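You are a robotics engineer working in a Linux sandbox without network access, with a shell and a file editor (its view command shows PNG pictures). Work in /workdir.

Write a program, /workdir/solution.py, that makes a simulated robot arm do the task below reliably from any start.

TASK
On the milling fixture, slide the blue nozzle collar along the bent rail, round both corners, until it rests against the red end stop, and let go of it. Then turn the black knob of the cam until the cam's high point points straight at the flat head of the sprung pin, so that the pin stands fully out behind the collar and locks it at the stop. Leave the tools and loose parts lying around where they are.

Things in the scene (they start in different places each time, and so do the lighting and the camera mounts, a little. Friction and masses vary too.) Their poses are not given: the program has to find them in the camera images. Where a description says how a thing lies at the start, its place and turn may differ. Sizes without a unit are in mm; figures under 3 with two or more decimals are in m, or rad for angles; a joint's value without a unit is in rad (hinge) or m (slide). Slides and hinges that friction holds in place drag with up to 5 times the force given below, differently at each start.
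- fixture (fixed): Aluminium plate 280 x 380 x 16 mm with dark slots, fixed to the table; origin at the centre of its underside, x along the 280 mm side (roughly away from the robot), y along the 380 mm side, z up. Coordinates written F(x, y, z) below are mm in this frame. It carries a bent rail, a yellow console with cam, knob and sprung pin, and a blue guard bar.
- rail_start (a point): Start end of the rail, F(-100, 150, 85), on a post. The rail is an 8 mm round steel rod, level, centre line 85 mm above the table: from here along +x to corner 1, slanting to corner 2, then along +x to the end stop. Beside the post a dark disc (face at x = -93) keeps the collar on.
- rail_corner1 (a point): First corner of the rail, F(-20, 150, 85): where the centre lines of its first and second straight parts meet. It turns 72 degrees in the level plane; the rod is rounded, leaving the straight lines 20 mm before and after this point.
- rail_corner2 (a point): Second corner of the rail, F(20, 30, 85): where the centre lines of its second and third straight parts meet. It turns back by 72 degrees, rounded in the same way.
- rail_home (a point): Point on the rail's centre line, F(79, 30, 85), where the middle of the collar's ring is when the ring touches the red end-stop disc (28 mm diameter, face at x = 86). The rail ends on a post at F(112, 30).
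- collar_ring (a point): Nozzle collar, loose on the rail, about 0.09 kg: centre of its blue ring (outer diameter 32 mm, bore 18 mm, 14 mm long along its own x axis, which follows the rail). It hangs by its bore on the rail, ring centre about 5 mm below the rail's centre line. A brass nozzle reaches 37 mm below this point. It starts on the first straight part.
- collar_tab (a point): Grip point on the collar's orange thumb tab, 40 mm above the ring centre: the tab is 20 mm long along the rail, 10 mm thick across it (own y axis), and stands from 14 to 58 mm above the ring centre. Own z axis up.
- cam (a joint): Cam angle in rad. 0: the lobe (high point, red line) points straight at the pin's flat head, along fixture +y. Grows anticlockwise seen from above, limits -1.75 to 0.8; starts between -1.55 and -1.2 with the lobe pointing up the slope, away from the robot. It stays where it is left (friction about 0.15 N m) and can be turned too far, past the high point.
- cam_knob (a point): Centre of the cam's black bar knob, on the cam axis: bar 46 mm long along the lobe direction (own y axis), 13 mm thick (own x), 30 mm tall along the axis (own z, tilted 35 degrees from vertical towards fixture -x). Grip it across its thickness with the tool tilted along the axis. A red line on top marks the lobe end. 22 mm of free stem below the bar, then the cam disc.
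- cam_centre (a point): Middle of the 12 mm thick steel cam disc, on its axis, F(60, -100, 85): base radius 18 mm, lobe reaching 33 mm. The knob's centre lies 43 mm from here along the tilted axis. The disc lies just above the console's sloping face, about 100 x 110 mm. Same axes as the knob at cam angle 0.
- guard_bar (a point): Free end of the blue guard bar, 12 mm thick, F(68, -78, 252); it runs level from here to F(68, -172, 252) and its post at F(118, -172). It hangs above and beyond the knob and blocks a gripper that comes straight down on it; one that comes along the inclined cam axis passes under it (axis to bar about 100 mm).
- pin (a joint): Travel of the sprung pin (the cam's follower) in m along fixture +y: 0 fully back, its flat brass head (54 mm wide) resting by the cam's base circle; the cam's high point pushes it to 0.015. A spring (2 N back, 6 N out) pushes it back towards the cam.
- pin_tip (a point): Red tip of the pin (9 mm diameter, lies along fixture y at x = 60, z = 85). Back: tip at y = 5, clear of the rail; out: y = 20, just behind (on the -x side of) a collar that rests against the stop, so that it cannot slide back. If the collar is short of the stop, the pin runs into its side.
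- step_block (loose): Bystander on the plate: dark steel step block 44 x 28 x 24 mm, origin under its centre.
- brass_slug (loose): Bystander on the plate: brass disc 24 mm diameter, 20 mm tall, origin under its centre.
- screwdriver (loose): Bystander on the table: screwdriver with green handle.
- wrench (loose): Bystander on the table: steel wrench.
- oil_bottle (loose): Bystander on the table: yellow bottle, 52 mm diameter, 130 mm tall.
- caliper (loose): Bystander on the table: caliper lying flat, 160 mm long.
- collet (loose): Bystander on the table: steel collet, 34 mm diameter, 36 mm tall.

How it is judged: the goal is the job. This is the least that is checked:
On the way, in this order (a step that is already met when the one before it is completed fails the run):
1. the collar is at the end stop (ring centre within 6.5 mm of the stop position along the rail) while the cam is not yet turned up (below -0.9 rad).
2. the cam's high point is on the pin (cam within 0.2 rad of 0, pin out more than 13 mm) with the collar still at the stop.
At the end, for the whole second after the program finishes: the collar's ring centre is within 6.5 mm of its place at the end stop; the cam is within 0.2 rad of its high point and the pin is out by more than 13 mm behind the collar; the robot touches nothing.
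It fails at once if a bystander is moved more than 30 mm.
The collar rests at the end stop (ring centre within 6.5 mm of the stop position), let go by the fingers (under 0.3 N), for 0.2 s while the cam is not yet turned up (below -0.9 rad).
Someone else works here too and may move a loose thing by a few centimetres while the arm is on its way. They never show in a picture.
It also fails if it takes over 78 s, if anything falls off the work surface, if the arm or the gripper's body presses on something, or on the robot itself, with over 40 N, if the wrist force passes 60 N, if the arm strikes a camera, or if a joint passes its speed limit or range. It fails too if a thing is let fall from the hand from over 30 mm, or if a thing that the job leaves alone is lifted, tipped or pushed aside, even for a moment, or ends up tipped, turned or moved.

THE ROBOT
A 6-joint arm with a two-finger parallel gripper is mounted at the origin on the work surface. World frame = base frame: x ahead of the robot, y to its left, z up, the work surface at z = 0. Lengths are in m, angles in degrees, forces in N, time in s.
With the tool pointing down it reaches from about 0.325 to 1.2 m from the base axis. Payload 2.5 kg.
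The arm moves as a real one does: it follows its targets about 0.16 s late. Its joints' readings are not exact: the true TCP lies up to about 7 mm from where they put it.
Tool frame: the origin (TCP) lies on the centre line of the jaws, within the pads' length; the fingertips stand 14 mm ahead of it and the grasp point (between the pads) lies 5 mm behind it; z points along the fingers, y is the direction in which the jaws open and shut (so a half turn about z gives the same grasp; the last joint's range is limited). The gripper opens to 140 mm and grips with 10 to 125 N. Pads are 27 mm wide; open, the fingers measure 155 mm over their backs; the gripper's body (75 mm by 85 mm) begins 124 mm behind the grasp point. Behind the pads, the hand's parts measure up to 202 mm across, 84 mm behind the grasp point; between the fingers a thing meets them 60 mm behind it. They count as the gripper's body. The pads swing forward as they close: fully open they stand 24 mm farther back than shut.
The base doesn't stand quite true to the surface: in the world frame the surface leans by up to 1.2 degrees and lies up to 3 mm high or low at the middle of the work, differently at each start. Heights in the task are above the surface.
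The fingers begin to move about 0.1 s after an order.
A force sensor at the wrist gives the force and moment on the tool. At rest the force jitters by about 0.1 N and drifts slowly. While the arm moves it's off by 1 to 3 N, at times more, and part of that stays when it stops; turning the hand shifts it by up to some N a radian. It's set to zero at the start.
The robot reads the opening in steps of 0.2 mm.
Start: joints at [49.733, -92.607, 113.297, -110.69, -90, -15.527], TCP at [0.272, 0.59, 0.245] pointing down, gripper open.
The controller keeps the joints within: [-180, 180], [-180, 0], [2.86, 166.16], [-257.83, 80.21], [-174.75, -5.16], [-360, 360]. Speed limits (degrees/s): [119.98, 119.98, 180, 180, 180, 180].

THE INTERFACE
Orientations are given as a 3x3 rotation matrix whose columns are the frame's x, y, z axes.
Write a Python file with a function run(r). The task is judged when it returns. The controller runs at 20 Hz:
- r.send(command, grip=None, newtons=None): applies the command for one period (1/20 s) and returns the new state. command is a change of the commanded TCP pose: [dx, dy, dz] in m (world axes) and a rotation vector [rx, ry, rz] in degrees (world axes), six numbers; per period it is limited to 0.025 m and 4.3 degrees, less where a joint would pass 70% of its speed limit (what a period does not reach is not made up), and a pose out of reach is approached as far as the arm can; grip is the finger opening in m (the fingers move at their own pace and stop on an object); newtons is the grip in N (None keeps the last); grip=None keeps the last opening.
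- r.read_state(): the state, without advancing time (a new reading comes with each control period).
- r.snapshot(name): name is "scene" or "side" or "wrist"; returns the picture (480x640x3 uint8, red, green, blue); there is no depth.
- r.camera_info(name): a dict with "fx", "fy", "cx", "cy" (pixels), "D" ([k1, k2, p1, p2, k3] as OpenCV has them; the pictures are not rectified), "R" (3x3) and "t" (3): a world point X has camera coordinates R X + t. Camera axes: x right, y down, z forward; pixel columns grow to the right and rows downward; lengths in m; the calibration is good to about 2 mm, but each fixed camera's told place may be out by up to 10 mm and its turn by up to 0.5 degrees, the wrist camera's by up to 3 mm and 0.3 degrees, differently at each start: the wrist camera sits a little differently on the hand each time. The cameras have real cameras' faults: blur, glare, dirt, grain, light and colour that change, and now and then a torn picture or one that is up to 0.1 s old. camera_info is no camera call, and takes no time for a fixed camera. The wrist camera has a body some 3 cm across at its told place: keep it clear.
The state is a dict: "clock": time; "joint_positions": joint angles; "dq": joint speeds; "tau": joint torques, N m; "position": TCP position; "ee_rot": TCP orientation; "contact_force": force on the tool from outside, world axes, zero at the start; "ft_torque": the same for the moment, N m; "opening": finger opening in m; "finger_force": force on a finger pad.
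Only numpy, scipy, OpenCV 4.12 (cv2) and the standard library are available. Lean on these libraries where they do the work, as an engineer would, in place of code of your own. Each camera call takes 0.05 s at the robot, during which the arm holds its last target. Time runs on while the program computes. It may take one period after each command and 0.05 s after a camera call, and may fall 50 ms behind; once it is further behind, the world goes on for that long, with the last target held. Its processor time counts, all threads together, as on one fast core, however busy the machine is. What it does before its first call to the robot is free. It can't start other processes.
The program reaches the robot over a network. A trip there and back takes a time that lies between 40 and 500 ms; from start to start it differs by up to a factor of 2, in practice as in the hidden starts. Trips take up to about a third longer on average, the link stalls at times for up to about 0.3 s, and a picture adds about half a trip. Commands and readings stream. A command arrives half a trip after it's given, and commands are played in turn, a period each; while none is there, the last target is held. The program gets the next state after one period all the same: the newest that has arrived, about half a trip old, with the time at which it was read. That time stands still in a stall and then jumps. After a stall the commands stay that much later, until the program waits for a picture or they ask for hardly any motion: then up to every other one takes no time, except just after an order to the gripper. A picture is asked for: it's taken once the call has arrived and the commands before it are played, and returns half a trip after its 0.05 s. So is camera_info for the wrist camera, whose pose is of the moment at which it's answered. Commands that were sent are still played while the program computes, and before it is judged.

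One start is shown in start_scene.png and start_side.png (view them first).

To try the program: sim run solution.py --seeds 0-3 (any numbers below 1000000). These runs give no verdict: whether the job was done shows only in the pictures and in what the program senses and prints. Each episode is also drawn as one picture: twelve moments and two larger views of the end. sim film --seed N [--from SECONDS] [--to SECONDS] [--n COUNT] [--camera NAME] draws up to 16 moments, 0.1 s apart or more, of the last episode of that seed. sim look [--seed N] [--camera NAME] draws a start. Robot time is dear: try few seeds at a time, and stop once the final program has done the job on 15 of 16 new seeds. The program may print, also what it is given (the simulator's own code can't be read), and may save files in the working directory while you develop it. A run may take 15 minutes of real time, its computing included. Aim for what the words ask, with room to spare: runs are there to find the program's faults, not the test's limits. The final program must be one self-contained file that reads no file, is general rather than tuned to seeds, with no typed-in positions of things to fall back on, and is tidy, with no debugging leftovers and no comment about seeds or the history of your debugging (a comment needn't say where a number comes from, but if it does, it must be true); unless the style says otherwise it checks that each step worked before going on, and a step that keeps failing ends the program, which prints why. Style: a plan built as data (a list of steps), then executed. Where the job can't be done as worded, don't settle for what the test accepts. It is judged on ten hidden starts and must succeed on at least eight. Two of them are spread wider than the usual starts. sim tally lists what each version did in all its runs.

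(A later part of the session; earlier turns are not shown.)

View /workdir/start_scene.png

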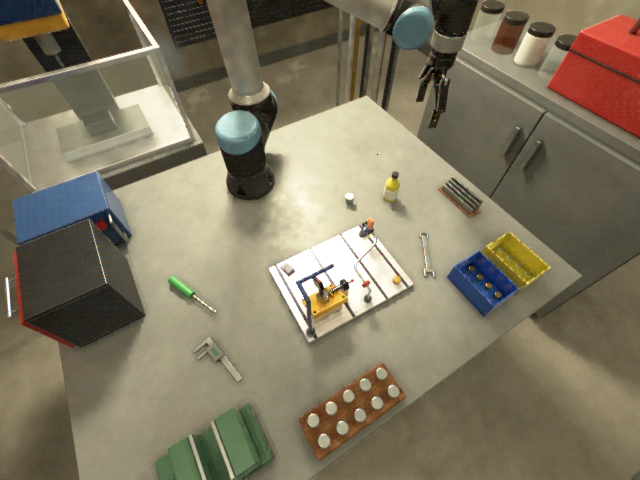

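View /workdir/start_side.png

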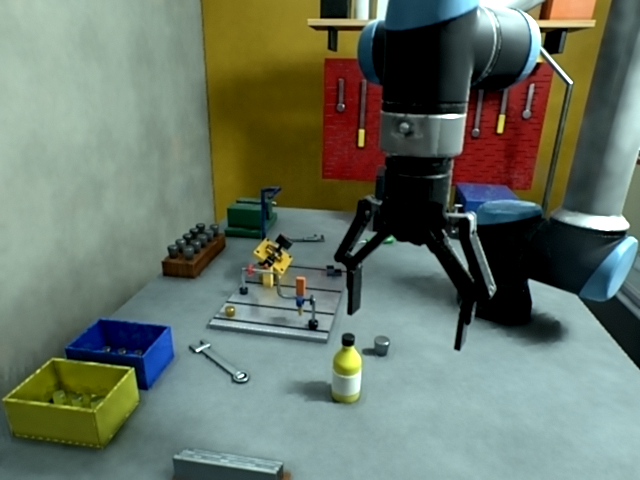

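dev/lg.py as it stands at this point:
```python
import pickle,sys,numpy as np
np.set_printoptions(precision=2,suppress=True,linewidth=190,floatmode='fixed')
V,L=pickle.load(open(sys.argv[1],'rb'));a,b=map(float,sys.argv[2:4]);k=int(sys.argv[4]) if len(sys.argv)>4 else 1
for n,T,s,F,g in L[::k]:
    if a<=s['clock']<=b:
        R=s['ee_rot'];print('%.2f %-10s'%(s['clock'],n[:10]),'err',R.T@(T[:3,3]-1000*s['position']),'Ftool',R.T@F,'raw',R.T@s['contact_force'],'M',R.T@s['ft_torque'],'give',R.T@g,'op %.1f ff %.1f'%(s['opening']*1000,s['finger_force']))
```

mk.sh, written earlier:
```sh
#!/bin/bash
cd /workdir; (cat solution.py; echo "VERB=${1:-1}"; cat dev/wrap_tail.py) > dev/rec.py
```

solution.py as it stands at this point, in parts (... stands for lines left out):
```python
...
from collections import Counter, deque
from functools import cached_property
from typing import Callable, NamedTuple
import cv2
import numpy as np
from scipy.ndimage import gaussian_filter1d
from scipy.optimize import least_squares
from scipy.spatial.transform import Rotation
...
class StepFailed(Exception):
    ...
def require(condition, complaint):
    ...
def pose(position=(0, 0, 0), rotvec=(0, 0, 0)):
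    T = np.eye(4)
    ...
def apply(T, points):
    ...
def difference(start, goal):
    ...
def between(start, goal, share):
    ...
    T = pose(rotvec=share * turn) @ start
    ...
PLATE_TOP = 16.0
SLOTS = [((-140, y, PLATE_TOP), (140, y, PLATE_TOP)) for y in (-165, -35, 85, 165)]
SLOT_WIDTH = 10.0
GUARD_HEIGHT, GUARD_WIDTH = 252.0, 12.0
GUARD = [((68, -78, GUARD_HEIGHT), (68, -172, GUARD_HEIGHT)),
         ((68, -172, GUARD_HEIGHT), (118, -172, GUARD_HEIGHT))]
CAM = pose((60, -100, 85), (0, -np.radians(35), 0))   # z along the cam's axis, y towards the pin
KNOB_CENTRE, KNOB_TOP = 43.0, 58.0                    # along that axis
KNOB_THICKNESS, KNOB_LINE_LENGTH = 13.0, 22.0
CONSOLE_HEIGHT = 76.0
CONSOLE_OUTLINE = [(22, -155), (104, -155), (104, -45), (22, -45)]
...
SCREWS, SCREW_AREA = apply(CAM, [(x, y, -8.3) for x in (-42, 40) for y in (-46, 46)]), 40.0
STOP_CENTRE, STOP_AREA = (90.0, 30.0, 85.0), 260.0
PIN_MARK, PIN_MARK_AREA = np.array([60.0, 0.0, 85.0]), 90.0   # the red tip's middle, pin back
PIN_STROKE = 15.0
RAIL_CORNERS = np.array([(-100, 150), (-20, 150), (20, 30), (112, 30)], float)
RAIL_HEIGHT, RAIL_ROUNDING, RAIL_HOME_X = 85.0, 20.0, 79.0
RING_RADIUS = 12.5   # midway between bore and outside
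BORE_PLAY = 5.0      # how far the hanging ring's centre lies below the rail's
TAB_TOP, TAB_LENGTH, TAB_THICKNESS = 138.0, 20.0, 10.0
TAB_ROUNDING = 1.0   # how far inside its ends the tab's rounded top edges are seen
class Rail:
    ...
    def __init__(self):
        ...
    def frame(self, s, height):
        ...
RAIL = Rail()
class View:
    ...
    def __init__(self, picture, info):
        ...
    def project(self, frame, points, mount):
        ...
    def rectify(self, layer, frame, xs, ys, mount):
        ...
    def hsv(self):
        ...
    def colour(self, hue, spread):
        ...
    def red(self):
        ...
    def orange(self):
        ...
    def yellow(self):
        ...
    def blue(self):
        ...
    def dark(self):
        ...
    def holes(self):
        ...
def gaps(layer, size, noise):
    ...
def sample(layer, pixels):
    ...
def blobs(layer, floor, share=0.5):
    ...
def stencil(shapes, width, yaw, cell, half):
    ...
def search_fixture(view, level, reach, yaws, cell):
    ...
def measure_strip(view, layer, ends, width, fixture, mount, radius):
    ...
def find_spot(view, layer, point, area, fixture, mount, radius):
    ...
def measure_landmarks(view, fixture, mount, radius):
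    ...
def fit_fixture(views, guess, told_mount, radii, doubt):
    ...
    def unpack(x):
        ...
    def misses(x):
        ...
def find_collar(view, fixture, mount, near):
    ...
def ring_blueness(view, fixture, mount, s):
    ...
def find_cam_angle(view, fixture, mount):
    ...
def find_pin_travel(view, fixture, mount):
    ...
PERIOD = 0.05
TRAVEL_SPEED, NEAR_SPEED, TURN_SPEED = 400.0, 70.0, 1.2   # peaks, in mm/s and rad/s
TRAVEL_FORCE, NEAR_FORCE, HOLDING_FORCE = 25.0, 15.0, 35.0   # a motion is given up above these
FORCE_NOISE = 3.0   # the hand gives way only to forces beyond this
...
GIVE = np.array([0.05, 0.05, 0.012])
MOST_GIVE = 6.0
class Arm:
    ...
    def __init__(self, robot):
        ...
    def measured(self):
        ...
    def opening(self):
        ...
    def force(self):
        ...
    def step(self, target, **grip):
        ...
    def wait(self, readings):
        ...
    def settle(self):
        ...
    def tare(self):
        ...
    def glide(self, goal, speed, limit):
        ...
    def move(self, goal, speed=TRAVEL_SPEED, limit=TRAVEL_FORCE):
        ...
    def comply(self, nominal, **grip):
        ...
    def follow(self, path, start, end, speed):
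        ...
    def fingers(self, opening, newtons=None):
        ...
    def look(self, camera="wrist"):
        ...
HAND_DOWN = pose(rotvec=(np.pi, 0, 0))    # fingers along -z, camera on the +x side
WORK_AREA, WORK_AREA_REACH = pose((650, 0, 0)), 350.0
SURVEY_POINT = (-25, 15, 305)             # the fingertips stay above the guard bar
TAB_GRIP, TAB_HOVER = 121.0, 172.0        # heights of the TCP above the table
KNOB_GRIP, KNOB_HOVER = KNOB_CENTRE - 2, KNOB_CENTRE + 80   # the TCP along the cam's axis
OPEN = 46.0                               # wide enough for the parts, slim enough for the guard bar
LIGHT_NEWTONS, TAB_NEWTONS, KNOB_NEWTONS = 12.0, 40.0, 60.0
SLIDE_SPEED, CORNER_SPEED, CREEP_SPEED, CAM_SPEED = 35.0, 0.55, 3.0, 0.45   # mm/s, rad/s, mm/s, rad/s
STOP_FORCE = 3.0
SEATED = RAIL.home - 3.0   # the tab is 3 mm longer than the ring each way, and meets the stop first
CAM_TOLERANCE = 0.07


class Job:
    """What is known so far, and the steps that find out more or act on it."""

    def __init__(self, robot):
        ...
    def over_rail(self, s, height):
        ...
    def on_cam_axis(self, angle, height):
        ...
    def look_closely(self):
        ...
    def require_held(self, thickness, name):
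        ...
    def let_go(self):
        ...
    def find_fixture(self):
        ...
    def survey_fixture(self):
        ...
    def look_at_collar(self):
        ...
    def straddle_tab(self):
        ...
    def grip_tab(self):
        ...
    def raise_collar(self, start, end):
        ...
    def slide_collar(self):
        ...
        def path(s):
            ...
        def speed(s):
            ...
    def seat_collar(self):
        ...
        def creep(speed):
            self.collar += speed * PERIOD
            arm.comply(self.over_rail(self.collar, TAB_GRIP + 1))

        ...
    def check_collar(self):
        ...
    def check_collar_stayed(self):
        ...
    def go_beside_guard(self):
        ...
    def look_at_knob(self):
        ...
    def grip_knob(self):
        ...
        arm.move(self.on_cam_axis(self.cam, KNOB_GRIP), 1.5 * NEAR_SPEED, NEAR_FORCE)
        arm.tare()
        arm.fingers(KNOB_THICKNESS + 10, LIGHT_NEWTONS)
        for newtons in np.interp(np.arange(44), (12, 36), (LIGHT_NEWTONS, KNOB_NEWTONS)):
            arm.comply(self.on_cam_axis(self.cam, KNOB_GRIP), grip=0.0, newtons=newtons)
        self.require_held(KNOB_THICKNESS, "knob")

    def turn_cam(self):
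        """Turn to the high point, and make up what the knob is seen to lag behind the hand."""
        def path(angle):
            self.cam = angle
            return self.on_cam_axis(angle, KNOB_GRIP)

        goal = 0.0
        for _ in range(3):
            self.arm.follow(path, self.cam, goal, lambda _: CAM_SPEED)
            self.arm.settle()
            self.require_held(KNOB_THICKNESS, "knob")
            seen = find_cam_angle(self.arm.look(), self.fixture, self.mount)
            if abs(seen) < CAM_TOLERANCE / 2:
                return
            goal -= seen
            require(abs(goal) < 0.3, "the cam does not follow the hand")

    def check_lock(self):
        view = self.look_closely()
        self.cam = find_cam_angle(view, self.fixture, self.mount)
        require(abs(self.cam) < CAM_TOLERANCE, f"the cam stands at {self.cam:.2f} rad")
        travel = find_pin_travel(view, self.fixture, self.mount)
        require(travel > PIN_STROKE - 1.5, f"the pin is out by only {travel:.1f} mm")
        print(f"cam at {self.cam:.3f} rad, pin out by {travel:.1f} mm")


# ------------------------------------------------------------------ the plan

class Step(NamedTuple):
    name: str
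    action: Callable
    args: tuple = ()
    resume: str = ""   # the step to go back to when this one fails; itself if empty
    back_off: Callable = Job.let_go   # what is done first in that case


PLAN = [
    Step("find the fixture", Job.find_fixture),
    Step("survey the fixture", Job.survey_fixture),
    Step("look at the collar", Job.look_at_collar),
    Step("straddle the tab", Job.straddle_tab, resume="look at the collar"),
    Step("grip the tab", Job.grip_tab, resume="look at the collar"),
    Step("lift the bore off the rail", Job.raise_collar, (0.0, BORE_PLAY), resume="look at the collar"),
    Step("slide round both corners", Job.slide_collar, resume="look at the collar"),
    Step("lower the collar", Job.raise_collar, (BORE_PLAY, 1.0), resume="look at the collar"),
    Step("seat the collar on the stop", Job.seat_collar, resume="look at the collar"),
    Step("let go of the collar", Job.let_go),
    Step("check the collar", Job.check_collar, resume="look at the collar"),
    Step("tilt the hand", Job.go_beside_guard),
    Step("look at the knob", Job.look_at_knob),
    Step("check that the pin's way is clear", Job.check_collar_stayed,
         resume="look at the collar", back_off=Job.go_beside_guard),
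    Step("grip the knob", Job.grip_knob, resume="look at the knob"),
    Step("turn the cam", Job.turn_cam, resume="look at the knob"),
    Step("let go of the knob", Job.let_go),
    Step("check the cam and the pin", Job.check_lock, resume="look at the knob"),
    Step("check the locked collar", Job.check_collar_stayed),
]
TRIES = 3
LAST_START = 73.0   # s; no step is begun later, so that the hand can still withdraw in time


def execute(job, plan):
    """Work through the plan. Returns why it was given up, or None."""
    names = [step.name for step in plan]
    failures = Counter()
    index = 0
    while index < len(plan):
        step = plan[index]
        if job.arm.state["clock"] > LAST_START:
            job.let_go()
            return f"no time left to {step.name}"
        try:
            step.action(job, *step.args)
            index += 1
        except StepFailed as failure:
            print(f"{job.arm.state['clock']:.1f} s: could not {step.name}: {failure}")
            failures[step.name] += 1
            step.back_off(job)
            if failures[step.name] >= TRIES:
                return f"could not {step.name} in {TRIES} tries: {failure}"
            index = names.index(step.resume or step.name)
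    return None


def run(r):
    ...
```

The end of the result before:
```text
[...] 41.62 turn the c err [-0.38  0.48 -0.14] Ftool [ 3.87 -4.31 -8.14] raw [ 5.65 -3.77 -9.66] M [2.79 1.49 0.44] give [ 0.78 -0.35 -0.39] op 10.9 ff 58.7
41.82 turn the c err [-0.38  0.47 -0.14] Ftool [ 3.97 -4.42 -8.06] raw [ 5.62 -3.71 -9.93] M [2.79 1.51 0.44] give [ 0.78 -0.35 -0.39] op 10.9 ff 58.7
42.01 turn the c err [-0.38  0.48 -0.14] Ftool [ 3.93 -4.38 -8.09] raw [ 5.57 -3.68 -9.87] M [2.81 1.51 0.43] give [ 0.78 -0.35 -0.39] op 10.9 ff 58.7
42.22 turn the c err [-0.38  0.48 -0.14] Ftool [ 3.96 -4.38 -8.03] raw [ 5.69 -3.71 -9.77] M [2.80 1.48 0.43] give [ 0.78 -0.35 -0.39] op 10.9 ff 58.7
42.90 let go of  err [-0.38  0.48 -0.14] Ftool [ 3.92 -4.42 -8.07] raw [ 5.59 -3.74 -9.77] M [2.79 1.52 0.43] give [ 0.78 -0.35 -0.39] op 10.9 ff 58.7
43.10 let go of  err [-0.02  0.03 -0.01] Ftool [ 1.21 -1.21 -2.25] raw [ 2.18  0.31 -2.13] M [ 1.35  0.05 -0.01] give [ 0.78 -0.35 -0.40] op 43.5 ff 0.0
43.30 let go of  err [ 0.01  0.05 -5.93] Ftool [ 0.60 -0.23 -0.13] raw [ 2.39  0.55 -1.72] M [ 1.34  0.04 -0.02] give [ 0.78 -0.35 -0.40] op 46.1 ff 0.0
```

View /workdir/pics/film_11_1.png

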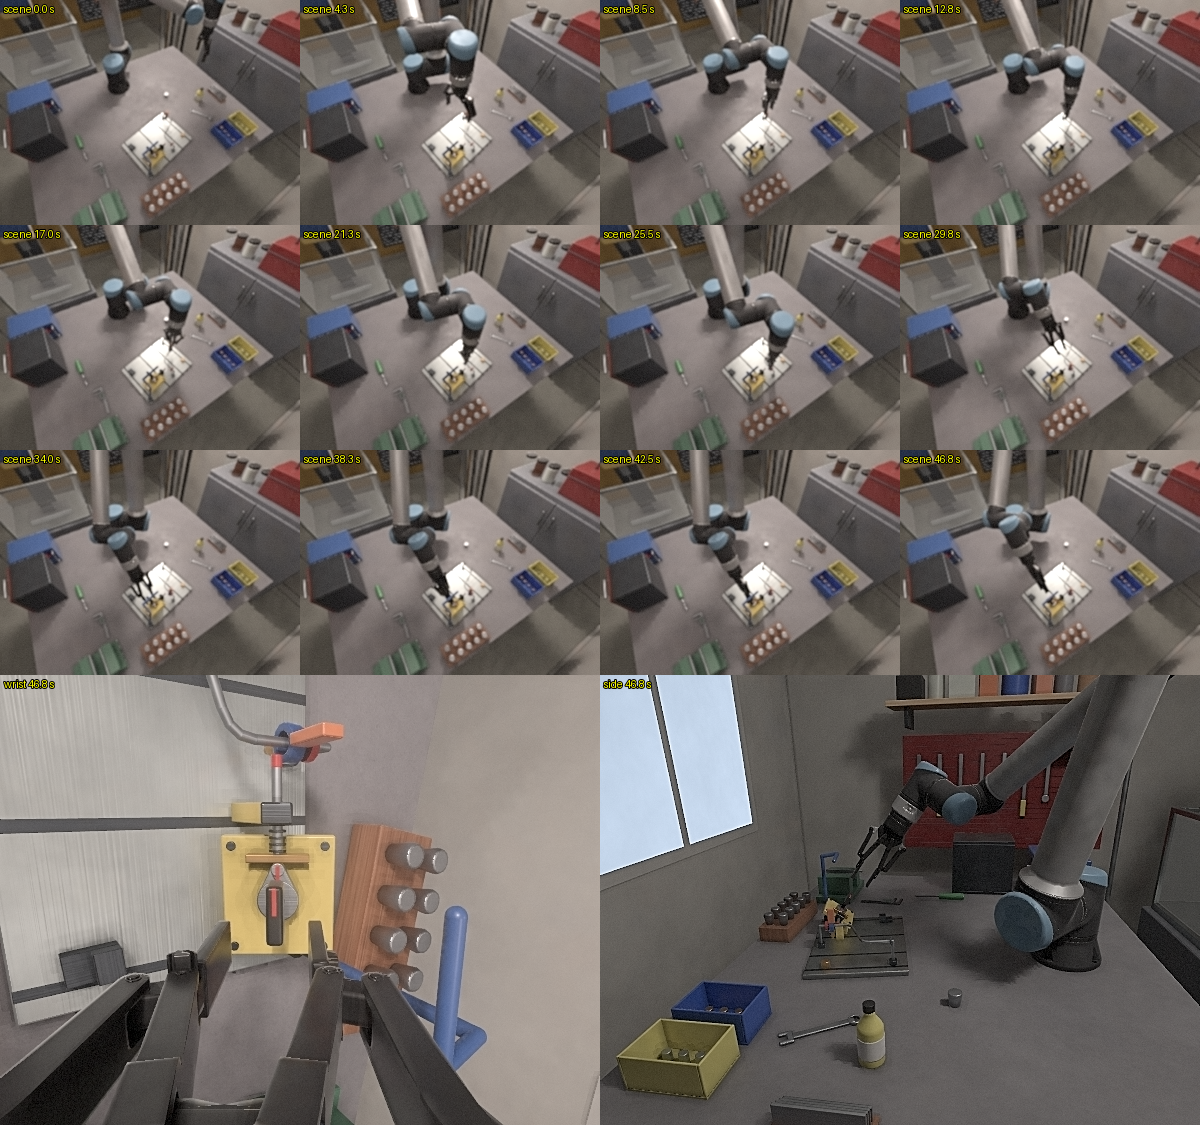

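```bash
cd /workdir; python3 - <<'E'
s=open('solution.py').read()
def rep(a,b):
    global s
    assert s.count(a)==1,a
    s=s.replace(a,b)
a=s.index('    def turn_cam(self):');b=s.index('    def check_lock(self):')
s=s[:a]+'''    def turn_cam(self):
        def path(angle):
            self.cam = angle
            return self.on_cam_axis(angle, KNOB_GRIP)

        self.arm.follow(path, self.cam, 0.0, lambda _: CAM_SPEED)
        self.arm.settle()
        self.require_held(KNOB_THICKNESS, "knob")

'''+s[b:]
a=s.index('class Step(NamedTuple):');b=s.index('def execute(job, plan):')
s=s[:a]+'''class Step(NamedTuple):
    name: str
    action: Callable
    seconds: float                    # it is begun only if this much time is left
    resume: str = ""                  # the step to go back to if it fails; itself if empty
    args: tuple = ()
    back_off: Callable = Job.let_go   # what is done first if it fails


AT_COLLAR, AT_KNOB = "look at the collar", "look at the knob"
PLAN = [
    Step("find the fixture", Job.find_fixture, 3),
    Step("survey the fixture", Job.survey_fixture, 9),
    Step(AT_COLLAR, Job.look_at_collar, 3),
    Step("straddle the tab", Job.straddle_tab, 4, AT_COLLAR),
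    Step("grip the tab", Job.grip_tab, 2, AT_COLLAR),
    Step("lift the bore off the rail", Job.raise_collar, 1, AT_COLLAR, args=(0.0, BORE_PLAY)),
    Step("slide round both corners", Job.slide_collar, 11, AT_COLLAR),
    Step("lower the collar", Job.raise_collar, 1, AT_COLLAR, args=(BORE_PLAY, SEATING_LIFT)),
    Step("seat the collar on the stop", Job.seat_collar, 6, AT_COLLAR),
    Step("let go of the collar", Job.let_go, 0),
    Step("check the collar", Job.check_collar, 1, AT_COLLAR),
    Step("tilt the hand", Job.go_beside_guard, 3),
    Step(AT_KNOB, Job.look_at_knob, 3),
    Step("check that the pin's way is clear", Job.check_collar_stayed, 1, AT_COLLAR,
         back_off=Job.go_beside_guard),
    Step("grip the knob", Job.grip_knob, 7, AT_KNOB),
    Step("turn the cam", Job.turn_cam, 5, AT_KNOB),
    Step("let go of the knob", Job.let_go, 0),
    Step("check the cam and the pin", Job.check_lock, 1, AT_KNOB),
    Step("check the locked collar", Job.check_collar_stayed, 1),
]
TRIES = 3
DEADLINE = 75.0   # s; leaves time to let go and withdraw


'''+s[b:]
rep('''["clock"] > LAST_START:''','''["clock"] + step.seconds > DEADLINE:''')
rep("TAB_GRIP + 1))","TAB_GRIP + SEATING_LIFT))")
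rep("STOP_FORCE = 3.0\n","STOP_FORCE = 3.0\nSEATING_LIFT = 1.0         # low enough to let go, high enough not to rub on the rail\n")
open('solution.py','w').write(s)
E
dev/mk.sh 0; sim run dev/rec.py --seeds 6-11
```

```text
seed 6: ran (44.08 s, 0.5 s of it while the program computed)
  peaks (forces smoothed over 0.04 s; joint_speed as a share of its limit): {'wrist_N': 12.42, 'joint_speed': 0.42}
  printed:
    ring 2.9 mm from the stop
    cam at -0.012 rad, pin out by 15.7 mm
    done: the collar is locked at the stop
    /workdir/dev/data/r_1799219088750.pkl
seed 7: ran (62.32 s, 0.71 s of it while the program computed)
  peaks (forces smoothed over 0.04 s; joint_speed as a share of its limit): {'wrist_N': 22.49, 'joint_speed': 0.47}
  printed:
    ring 3.0 mm from the stop
    42.6 s: could not check the cam and the pin: the pin's tip is not seen
    51.7 s: could not check the cam and the pin: the pin's tip is not seen
    60.5 s: could not check the cam and the pin: the pin's tip is not seen
    stopped: could not check the cam and the pin in 3 tries: the pin's tip is not seen
    /workdir/dev/data/r_1799219128840.pkl
seed 8: ran (43.44 s, 0.51 s of it while the program computed)
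  peaks (forces smoothed over 0.04 s; joint_speed as a share of its limit): {'wrist_N': 11.17, 'joint_speed': 0.44}
  printed:
    ring 3.8 mm from the stop
    cam at -0.013 rad, pin out by 15.3 mm
    done: the collar is locked at the stop
    /workdir/dev/data/r_1799219094946.pkl
seed 9: ran (31.87 s, 0.54 s of it while the program computed)
  peaks (forces smoothed over 0.04 s; joint_speed as a share of its limit): {'wrist_N': 7.28, 'joint_speed': 0.37}
  printed:
    27.4 s: could not check the collar: the collar's tab is not seen
    28.4 s: could not look at the collar: the collar's tab is not seen
    29.3 s: could not look at the collar: the collar's tab is not seen
    30.2 s: could not look at the collar: the collar's tab is not seen
    stopped: could not look at the collar in 3 tries: the collar's tab is not seen
    /workdir/dev/data/r_1799219068124.pkl
seed 10: ran (45.32 s, 0.67 s of it while the program computed)
  peaks (forces smoothed over 0.04 s; joint_speed as a share of its limit): {'wrist_N': 11.32, 'joint_speed': 0.41}
  printed:
    ring 3.6 mm from the stop
    cam at -0.020 rad, pin out by 15.4 mm
    done: the collar is locked at the stop
    /workdir/dev/data/r_1799219180972.pkl
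seed 11: ran (45.58 s, 0.53 s of it while the program computed)
  peaks (forces smoothed over 0.04 s; joint_speed as a share of its limit): {'wrist_N': 11.45, 'joint_speed': 0.45}
  printed:
    ring 3.5 mm from the stop
    cam at -0.014 rad, pin out by 15.6 mm
    done: the collar is locked at the stop
    /workdir/dev/data/r_1799219193142.pkl
seed 6 drawn, picture: /workdir/pics/film_17_6.png
seed 7 drawn, picture: /workdir/pics/film_17_7.png
seed 8 drawn, picture: /workdir/pics/film_17_8.png
seed 9 drawn, picture: /workdir/pics/film_17_9.png
seed 10 drawn, picture: /workdir/pics/film_17_10.png
seed 11 drawn, picture: /workdir/pics/film_17_11.png
6 run
```

```bash
cd /workdir; cat > dev/l.py <<'E'
import pickle,sys;sys.path.insert(0,'.')
from solution import *
rows=[]
for f,name,P,lay in(('dev/data/r_1799219128840.pkl','check the cam',(60,15,85),'red'),('dev/data/r_1799219068124.pkl','check the collar',(76,30,120),'orange')):
    V,L=pickle.load(open(f,'rb'))
    n,im,ci,(F,M,s,c)=[v for v in V if v[0].startswith(name)][0];v=View(im,ci);u=v.project(F,P,M)
    cr=lambda a:cv2.resize(cv2.getRectSubPix(a,(96,96),tuple(map(float,u))),None,fx=5,fy=5,interpolation=cv2.INTER_NEAREST)
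    rows.append(np.hstack([im[...,::-1],cr(im)[...,::-1],cv2.cvtColor((cr(getattr(v,lay))*400).clip(0,255).astype(np.uint8),cv2.COLOR_GRAY2BGR)]))
    if lay=='orange':
        for x in(60,68,76,84,90):
            q=v.project(F,(x,30,138),M).round().astype(int);print(x,im[q[1],q[0]],[a[q[1],q[0]].round(2) for a in v.hsv])
cv2.imwrite('dev/v.png',np.vstack(rows))
E
python3 dev/l.py; python3 dev/lg.py dev/data/r_1799219128840.pkl 33.5 42.5 4 | cut -c1-190
```

View /workdir/dev/v.png

```text
60 [192 190 189] [np.float32(196.88), np.float32(0.04), np.float32(189.86)]
68 [128  92  81] [np.float32(14.36), np.float32(0.3), np.float32(134.92)]
76 [112  74  65] [np.float32(11.29), np.float32(0.4), np.float32(103.43)]
84 [90 62 63] [np.float32(354.2), np.float32(0.28), np.float32(86.19)]
90 [89 59 64] [np.float32(345.41), np.float32(0.31), np.float32(86.94)]
33.61 grip the k err [ 0.01 -0.00 -0.00] Ftool [ 0.13 -0.06  0.12] raw [-0.86  2.27 -1.35] M [ 0.13 -1.39 -0.02] give [0.00 0.00 0.00] op 23.0 ff 0.0
33.81 grip the k err [0.00 0.01 0.00] Ftool [-0.10 -0.28 -2.18] raw [ -1.42   1.27 -10.55] M [ 0.59 -1.73  0.06] give [0.00 0.00 0.00] op 12.4 ff 17.7
34.01 grip the k err [-0.01  0.03  0.04] Ftool [-0.74 -0.40 -3.97] raw [-1.62  1.94 -5.26] M [ 0.28 -1.67  0.04] give [-0.00 -0.00 -0.00] op 12.4 ff 17.2
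34.21 grip the k err [-0.01  0.03  0.04] Ftool [-0.62 -0.36 -3.65] raw [-1.51  2.01 -5.04] M [ 0.28 -1.67  0.06] give [-0.00 -0.00 -0.00] op 12.4 ff 17.2
34.41 grip the k err [-0.01  0.02  0.04] Ftool [-0.57 -0.33 -3.60] raw [-1.57  1.98 -5.17] M [ 0.28 -1.64  0.06] give [-0.00 -0.00 -0.01] op 12.4 ff 17.6
34.61 grip the k err [-0.02  0.02  0.06] Ftool [-0.86 -0.33 -5.54] raw [-1.92  2.01 -7.55] M [ 0.28 -1.80  0.04] give [-0.01 -0.00 -0.01] op 12.1 ff 25.8
34.81 grip the k err [-0.04  0.02  0.07] Ftool [-1.26 -0.31 -7.09] raw [-2.43  2.05 -9.07] M [ 0.29 -1.94  0.05] give [-0.01 -0.01 -0.02] op 11.7 ff 33.6
35.01 grip the k err [-0.05  0.02  0.08] Ftool [-1.58 -0.29 -8.39] raw [ -2.60   1.98 -10.31] M [ 0.29 -2.02  0.05] give [-0.02 -0.01 -0.03] op 11.6 ff 41.4
35.21 grip the k err [-0.06  0.02  0.10] Ftool [-1.79 -0.17 -9.39] raw [ -2.85   2.18 -11.22] M [ 0.27 -2.08  0.05] give [-0.03 -0.01 -0.04] op 11.2 ff 49.2
35.41 grip the k err [-0.07  0.01  0.10] Ftool [ -2.00  -0.03 -10.34] raw [ -2.99   2.40 -12.15] M [ 0.26 -2.17  0.05] give [-0.04 -0.01 -0.06] op 10.9 ff 57.1
35.61 grip the k err [-0.09  0.01  0.10] Ftool [-1.93 -0.09 -9.94] raw [ -2.70   2.22 -10.82] M [ 0.24 -2.10  0.05] give [-0.06 -0.01 -0.08] op 10.9 ff 58.9
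35.81 grip the k err [-0.09 -0.00  0.10] Ftool [-1.65 -0.02 -8.58] raw [-2.44  2.38 -9.66] M [ 0.21 -1.97  0.06] give [-0.07 -0.01 -0.09] op 10.9 ff 58.8
36.01 turn the c err [-0.10 -0.01  0.09] Ftool [-1.54 -0.04 -7.65] raw [-2.64  2.18 -8.77] M [ 0.24 -1.87  0.31] give [-0.08 -0.01 -0.10] op 10.9 ff 58.7
36.21 turn the c err [-0.10  0.01  0.09] Ftool [-1.12 -0.29 -7.59] raw [-2.02  1.70 -9.46] M [ 0.50 -1.76  0.55] give [-0.09 -0.01 -0.12] op 10.9 ff 58.7
36.41 turn the c err [-0.10  0.08  0.08] Ftool [-0.82 -1.63 -7.06] raw [-1.63 -0.29 -7.92] M [ 0.99 -1.56  0.53] give [-0.09 -0.03 -0.13] op 10.9 ff 58.6
36.61 turn the c err [-0.11  0.15  0.07] Ftool [-0.35 -2.45 -6.84] raw [-1.63 -1.22 -8.10] M [ 1.48 -1.33  0.53] give [-0.09 -0.05 -0.14] op 10.9 ff 58.6
36.81 turn the c err [-0.12  0.24  0.06] Ftool [ 0.32 -3.72 -6.51] raw [-0.86 -2.80 -8.31] M [ 1.96 -1.08  0.54] give [-0.09 -0.07 -0.15] op 10.9 ff 58.7
37.01 turn the c err [-0.14  0.31  0.06] Ftool [ 1.37 -4.73 -6.84] raw [ 0.73 -3.80 -8.20] M [ 2.35 -0.78  0.60] give [-0.08 -0.10 -0.16] op 10.9 ff 58.7
37.21 turn the c err [-0.15  0.38  0.05] Ftool [ 2.27 -4.65 -6.42] raw [ 1.33 -4.11 -8.31] M [ 2.70 -0.45  0.62] give [-0.05 -0.14 -0.17] op 10.9 ff 58.8
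37.41 turn the c err [-0.18  0.44  0.03] Ftool [ 3.08 -5.88 -7.05] raw [ 2.15 -5.53 -8.59] M [ 2.97 -0.16  0.63] give [-0.02 -0.18 -0.18] op 10.9 ff 58.8
37.61 turn the c err [-0.20  0.48  0.02] Ftool [ 3.07 -6.57 -6.99] raw [ 1.97 -5.63 -8.63] M [3.15 0.11 0.64] give [ 0.02 -0.22 -0.19] op 10.9 ff 58.9
37.81 turn the c err [-0.22  0.52  0.01] Ftool [ 4.12 -6.67 -7.34] raw [ 3.48 -6.66 -8.79] M [3.25 0.34 0.62] give [ 0.06 -0.26 -0.20] op 10.9 ff 58.9
38.01 turn the c err [-0.24  0.55  0.00] Ftool [ 4.28 -6.39 -7.97] raw [ 3.53 -6.27 -9.62] M [3.34 0.56 0.65] give [ 0.11 -0.31 -0.21] op 10.9 ff 58.9
38.21 turn the c err [-0.25  0.58 -0.01] Ftool [ 4.81 -6.64 -8.17] raw [ 4.19 -6.84 -9.54] M [3.39 0.74 0.63] give [ 0.17 -0.34 -0.23] op 10.9 ff 58.9
38.41 turn the c err [-0.26  0.62 -0.03] Ftool [ 5.15 -6.49 -8.20] raw [ 4.17 -6.52 -9.61] M [3.41 0.90 0.64] give [ 0.23 -0.38 -0.24] op 10.9 ff 58.9
38.61 turn the c err [-0.29  0.64 -0.04] Ftool [ 4.95 -6.35 -7.66] raw [ 4.66 -6.65 -8.95] M [3.40 1.04 0.64] give [ 0.29 -0.41 -0.26] op 10.9 ff 58.9
38.81 turn the c err [-0.30  0.67 -0.05] Ftool [ 5.43 -5.53 -7.97] raw [ 4.35 -6.11 -9.72] M [3.40 1.17 0.63] give [ 0.35 -0.43 -0.27] op 10.9 ff 58.9
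39.01 turn the c err [-0.32  0.69 -0.06] Ftool [ 5.60 -6.18 -8.08] raw [ 5.02 -6.62 -9.50] M [3.42 1.30 0.63] give [ 0.42 -0.45 -0.28] op 10.9 ff 59.0
39.21 turn the c err [-0.34  0.72 -0.08] Ftool [ 5.91 -5.87 -8.33] raw [  5.18  -6.74 -10.20] M [3.43 1.41 0.62] give [ 0.50 -0.46 -0.30] op 10.9 ff 59.0
39.41 turn the c err [-0.37  0.74 -0.09] Ftool [ 5.56 -6.15 -8.69] raw [ 5.43 -6.78 -9.95] M [3.44 1.52 0.60] give [ 0.57 -0.48 -0.31] op 10.9 ff 59.0
39.61 turn the c err [-0.39  0.76 -0.10] Ftool [ 5.36 -6.13 -8.36] raw [  5.24  -7.02 -10.04] M [3.40 1.59 0.60] give [ 0.64 -0.48 -0.33] op 10.9 ff 59.0
39.81 turn the c err [-0.42  0.79 -0.12] Ftool [ 4.96 -5.70 -8.99] raw [  5.09  -6.70 -10.05] M [3.38 1.68 0.58] give [ 0.71 -0.49 -0.34] op 10.9 ff 58.9
40.01 turn the c err [-0.46  0.82 -0.12] Ftool [ 5.08 -6.20 -8.78] raw [ 5.36 -6.90 -9.96] M [3.32 1.71 0.57] give [ 0.74 -0.47 -0.35] op 10.9 ff 58.9
40.21 turn the c err [-0.46  0.83 -0.12] Ftool [ 5.29 -5.73 -8.13] raw [ 5.79 -6.76 -9.60] M [3.28 1.72 0.58] give [ 0.74 -0.46 -0.35] op 10.9 ff 58.9
40.41 turn the c err [-0.46  0.83 -0.12] Ftool [ 5.32 -5.74 -7.97] raw [ 5.69 -6.74 -9.45] M [3.28 1.73 0.58] give [ 0.74 -0.46 -0.35] op 10.9 ff 58.9
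40.61 turn the c err [-0.47  0.82 -0.12] Ftool [ 5.33 -5.73 -7.84] raw [ 5.67 -6.76 -9.26] M [3.29 1.72 0.58] give [ 0.74 -0.46 -0.35] op 10.9 ff 58.9
40.81 turn the c err [-0.47  0.83 -0.12] Ftool [ 5.40 -5.75 -7.86] raw [ 5.81 -6.76 -9.40] M [3.29 1.72 0.56] give [ 0.74 -0.46 -0.35] op 10.9 ff 58.9
41.01 let go of  err [-0.46  0.82 -0.12] Ftool [ 5.31 -5.66 -7.94] raw [ 5.80 -6.72 -9.53] M [3.29 1.73 0.56] give [ 0.74 -0.46 -0.35] op 10.9 ff 58.9
41.21 let go of  err [-0.01  0.03 -0.00] Ftool [ 1.17 -0.86  0.83] raw [ 0.20 -0.65 -1.79] M [ 1.42 -0.02 -0.05] give [ 0.74 -0.46 -0.35] op 45.2 ff 0.0
41.41 let go of  err [-0.01  0.08 -5.86] Ftool [-0.19  0.15 -0.05] raw [ 0.15 -1.02 -1.23] M [ 1.43 -0.04 -0.05] give [ 0.74 -0.46 -0.35] op 46.1 ff 0.0
41.61 let go of  err [ -0.13   0.22 -19.17] Ftool [ 0.05 -0.51  0.43] raw [ 0.75 -1.70 -1.11] M [ 1.42  0.02 -0.04] give [ 0.74 -0.46 -0.35] op 46.1 ff 0.0
41.81 let go of  err [ -0.16   0.08 -24.79] Ftool [0.06 0.02 1.10] raw [ 0.14 -0.30  0.23] M [ 1.43 -0.01 -0.02] give [ 0.74 -0.46 -0.35] op 46.1 ff 0.0
42.01 let go of  err [ -0.13  -0.10 -20.39] Ftool [-0.01 -0.35  0.47] raw [-0.06 -1.66 -1.15] M [ 1.43 -0.02 -0.05] give [ 0.74 -0.46 -0.35] op 46.1 ff 0.0
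42.21 let go of  err [-0.05 -0.23 -6.60] Ftool [ 0.02  0.11 -0.35] raw [-0.10 -1.07 -1.88] M [ 1.42 -0.02 -0.06] give [ 0.74 -0.46 -0.35] op 46.1 ff 0.0
42.41 let go of  err [-0.01 -0.14 -0.52] Ftool [-0.26 -0.30 -0.50] raw [ 0.21 -1.52 -1.74] M [ 1.43 -0.01 -0.05] give [ 0.74 -0.46 -0.35] op 46.1 ff 0.0
```

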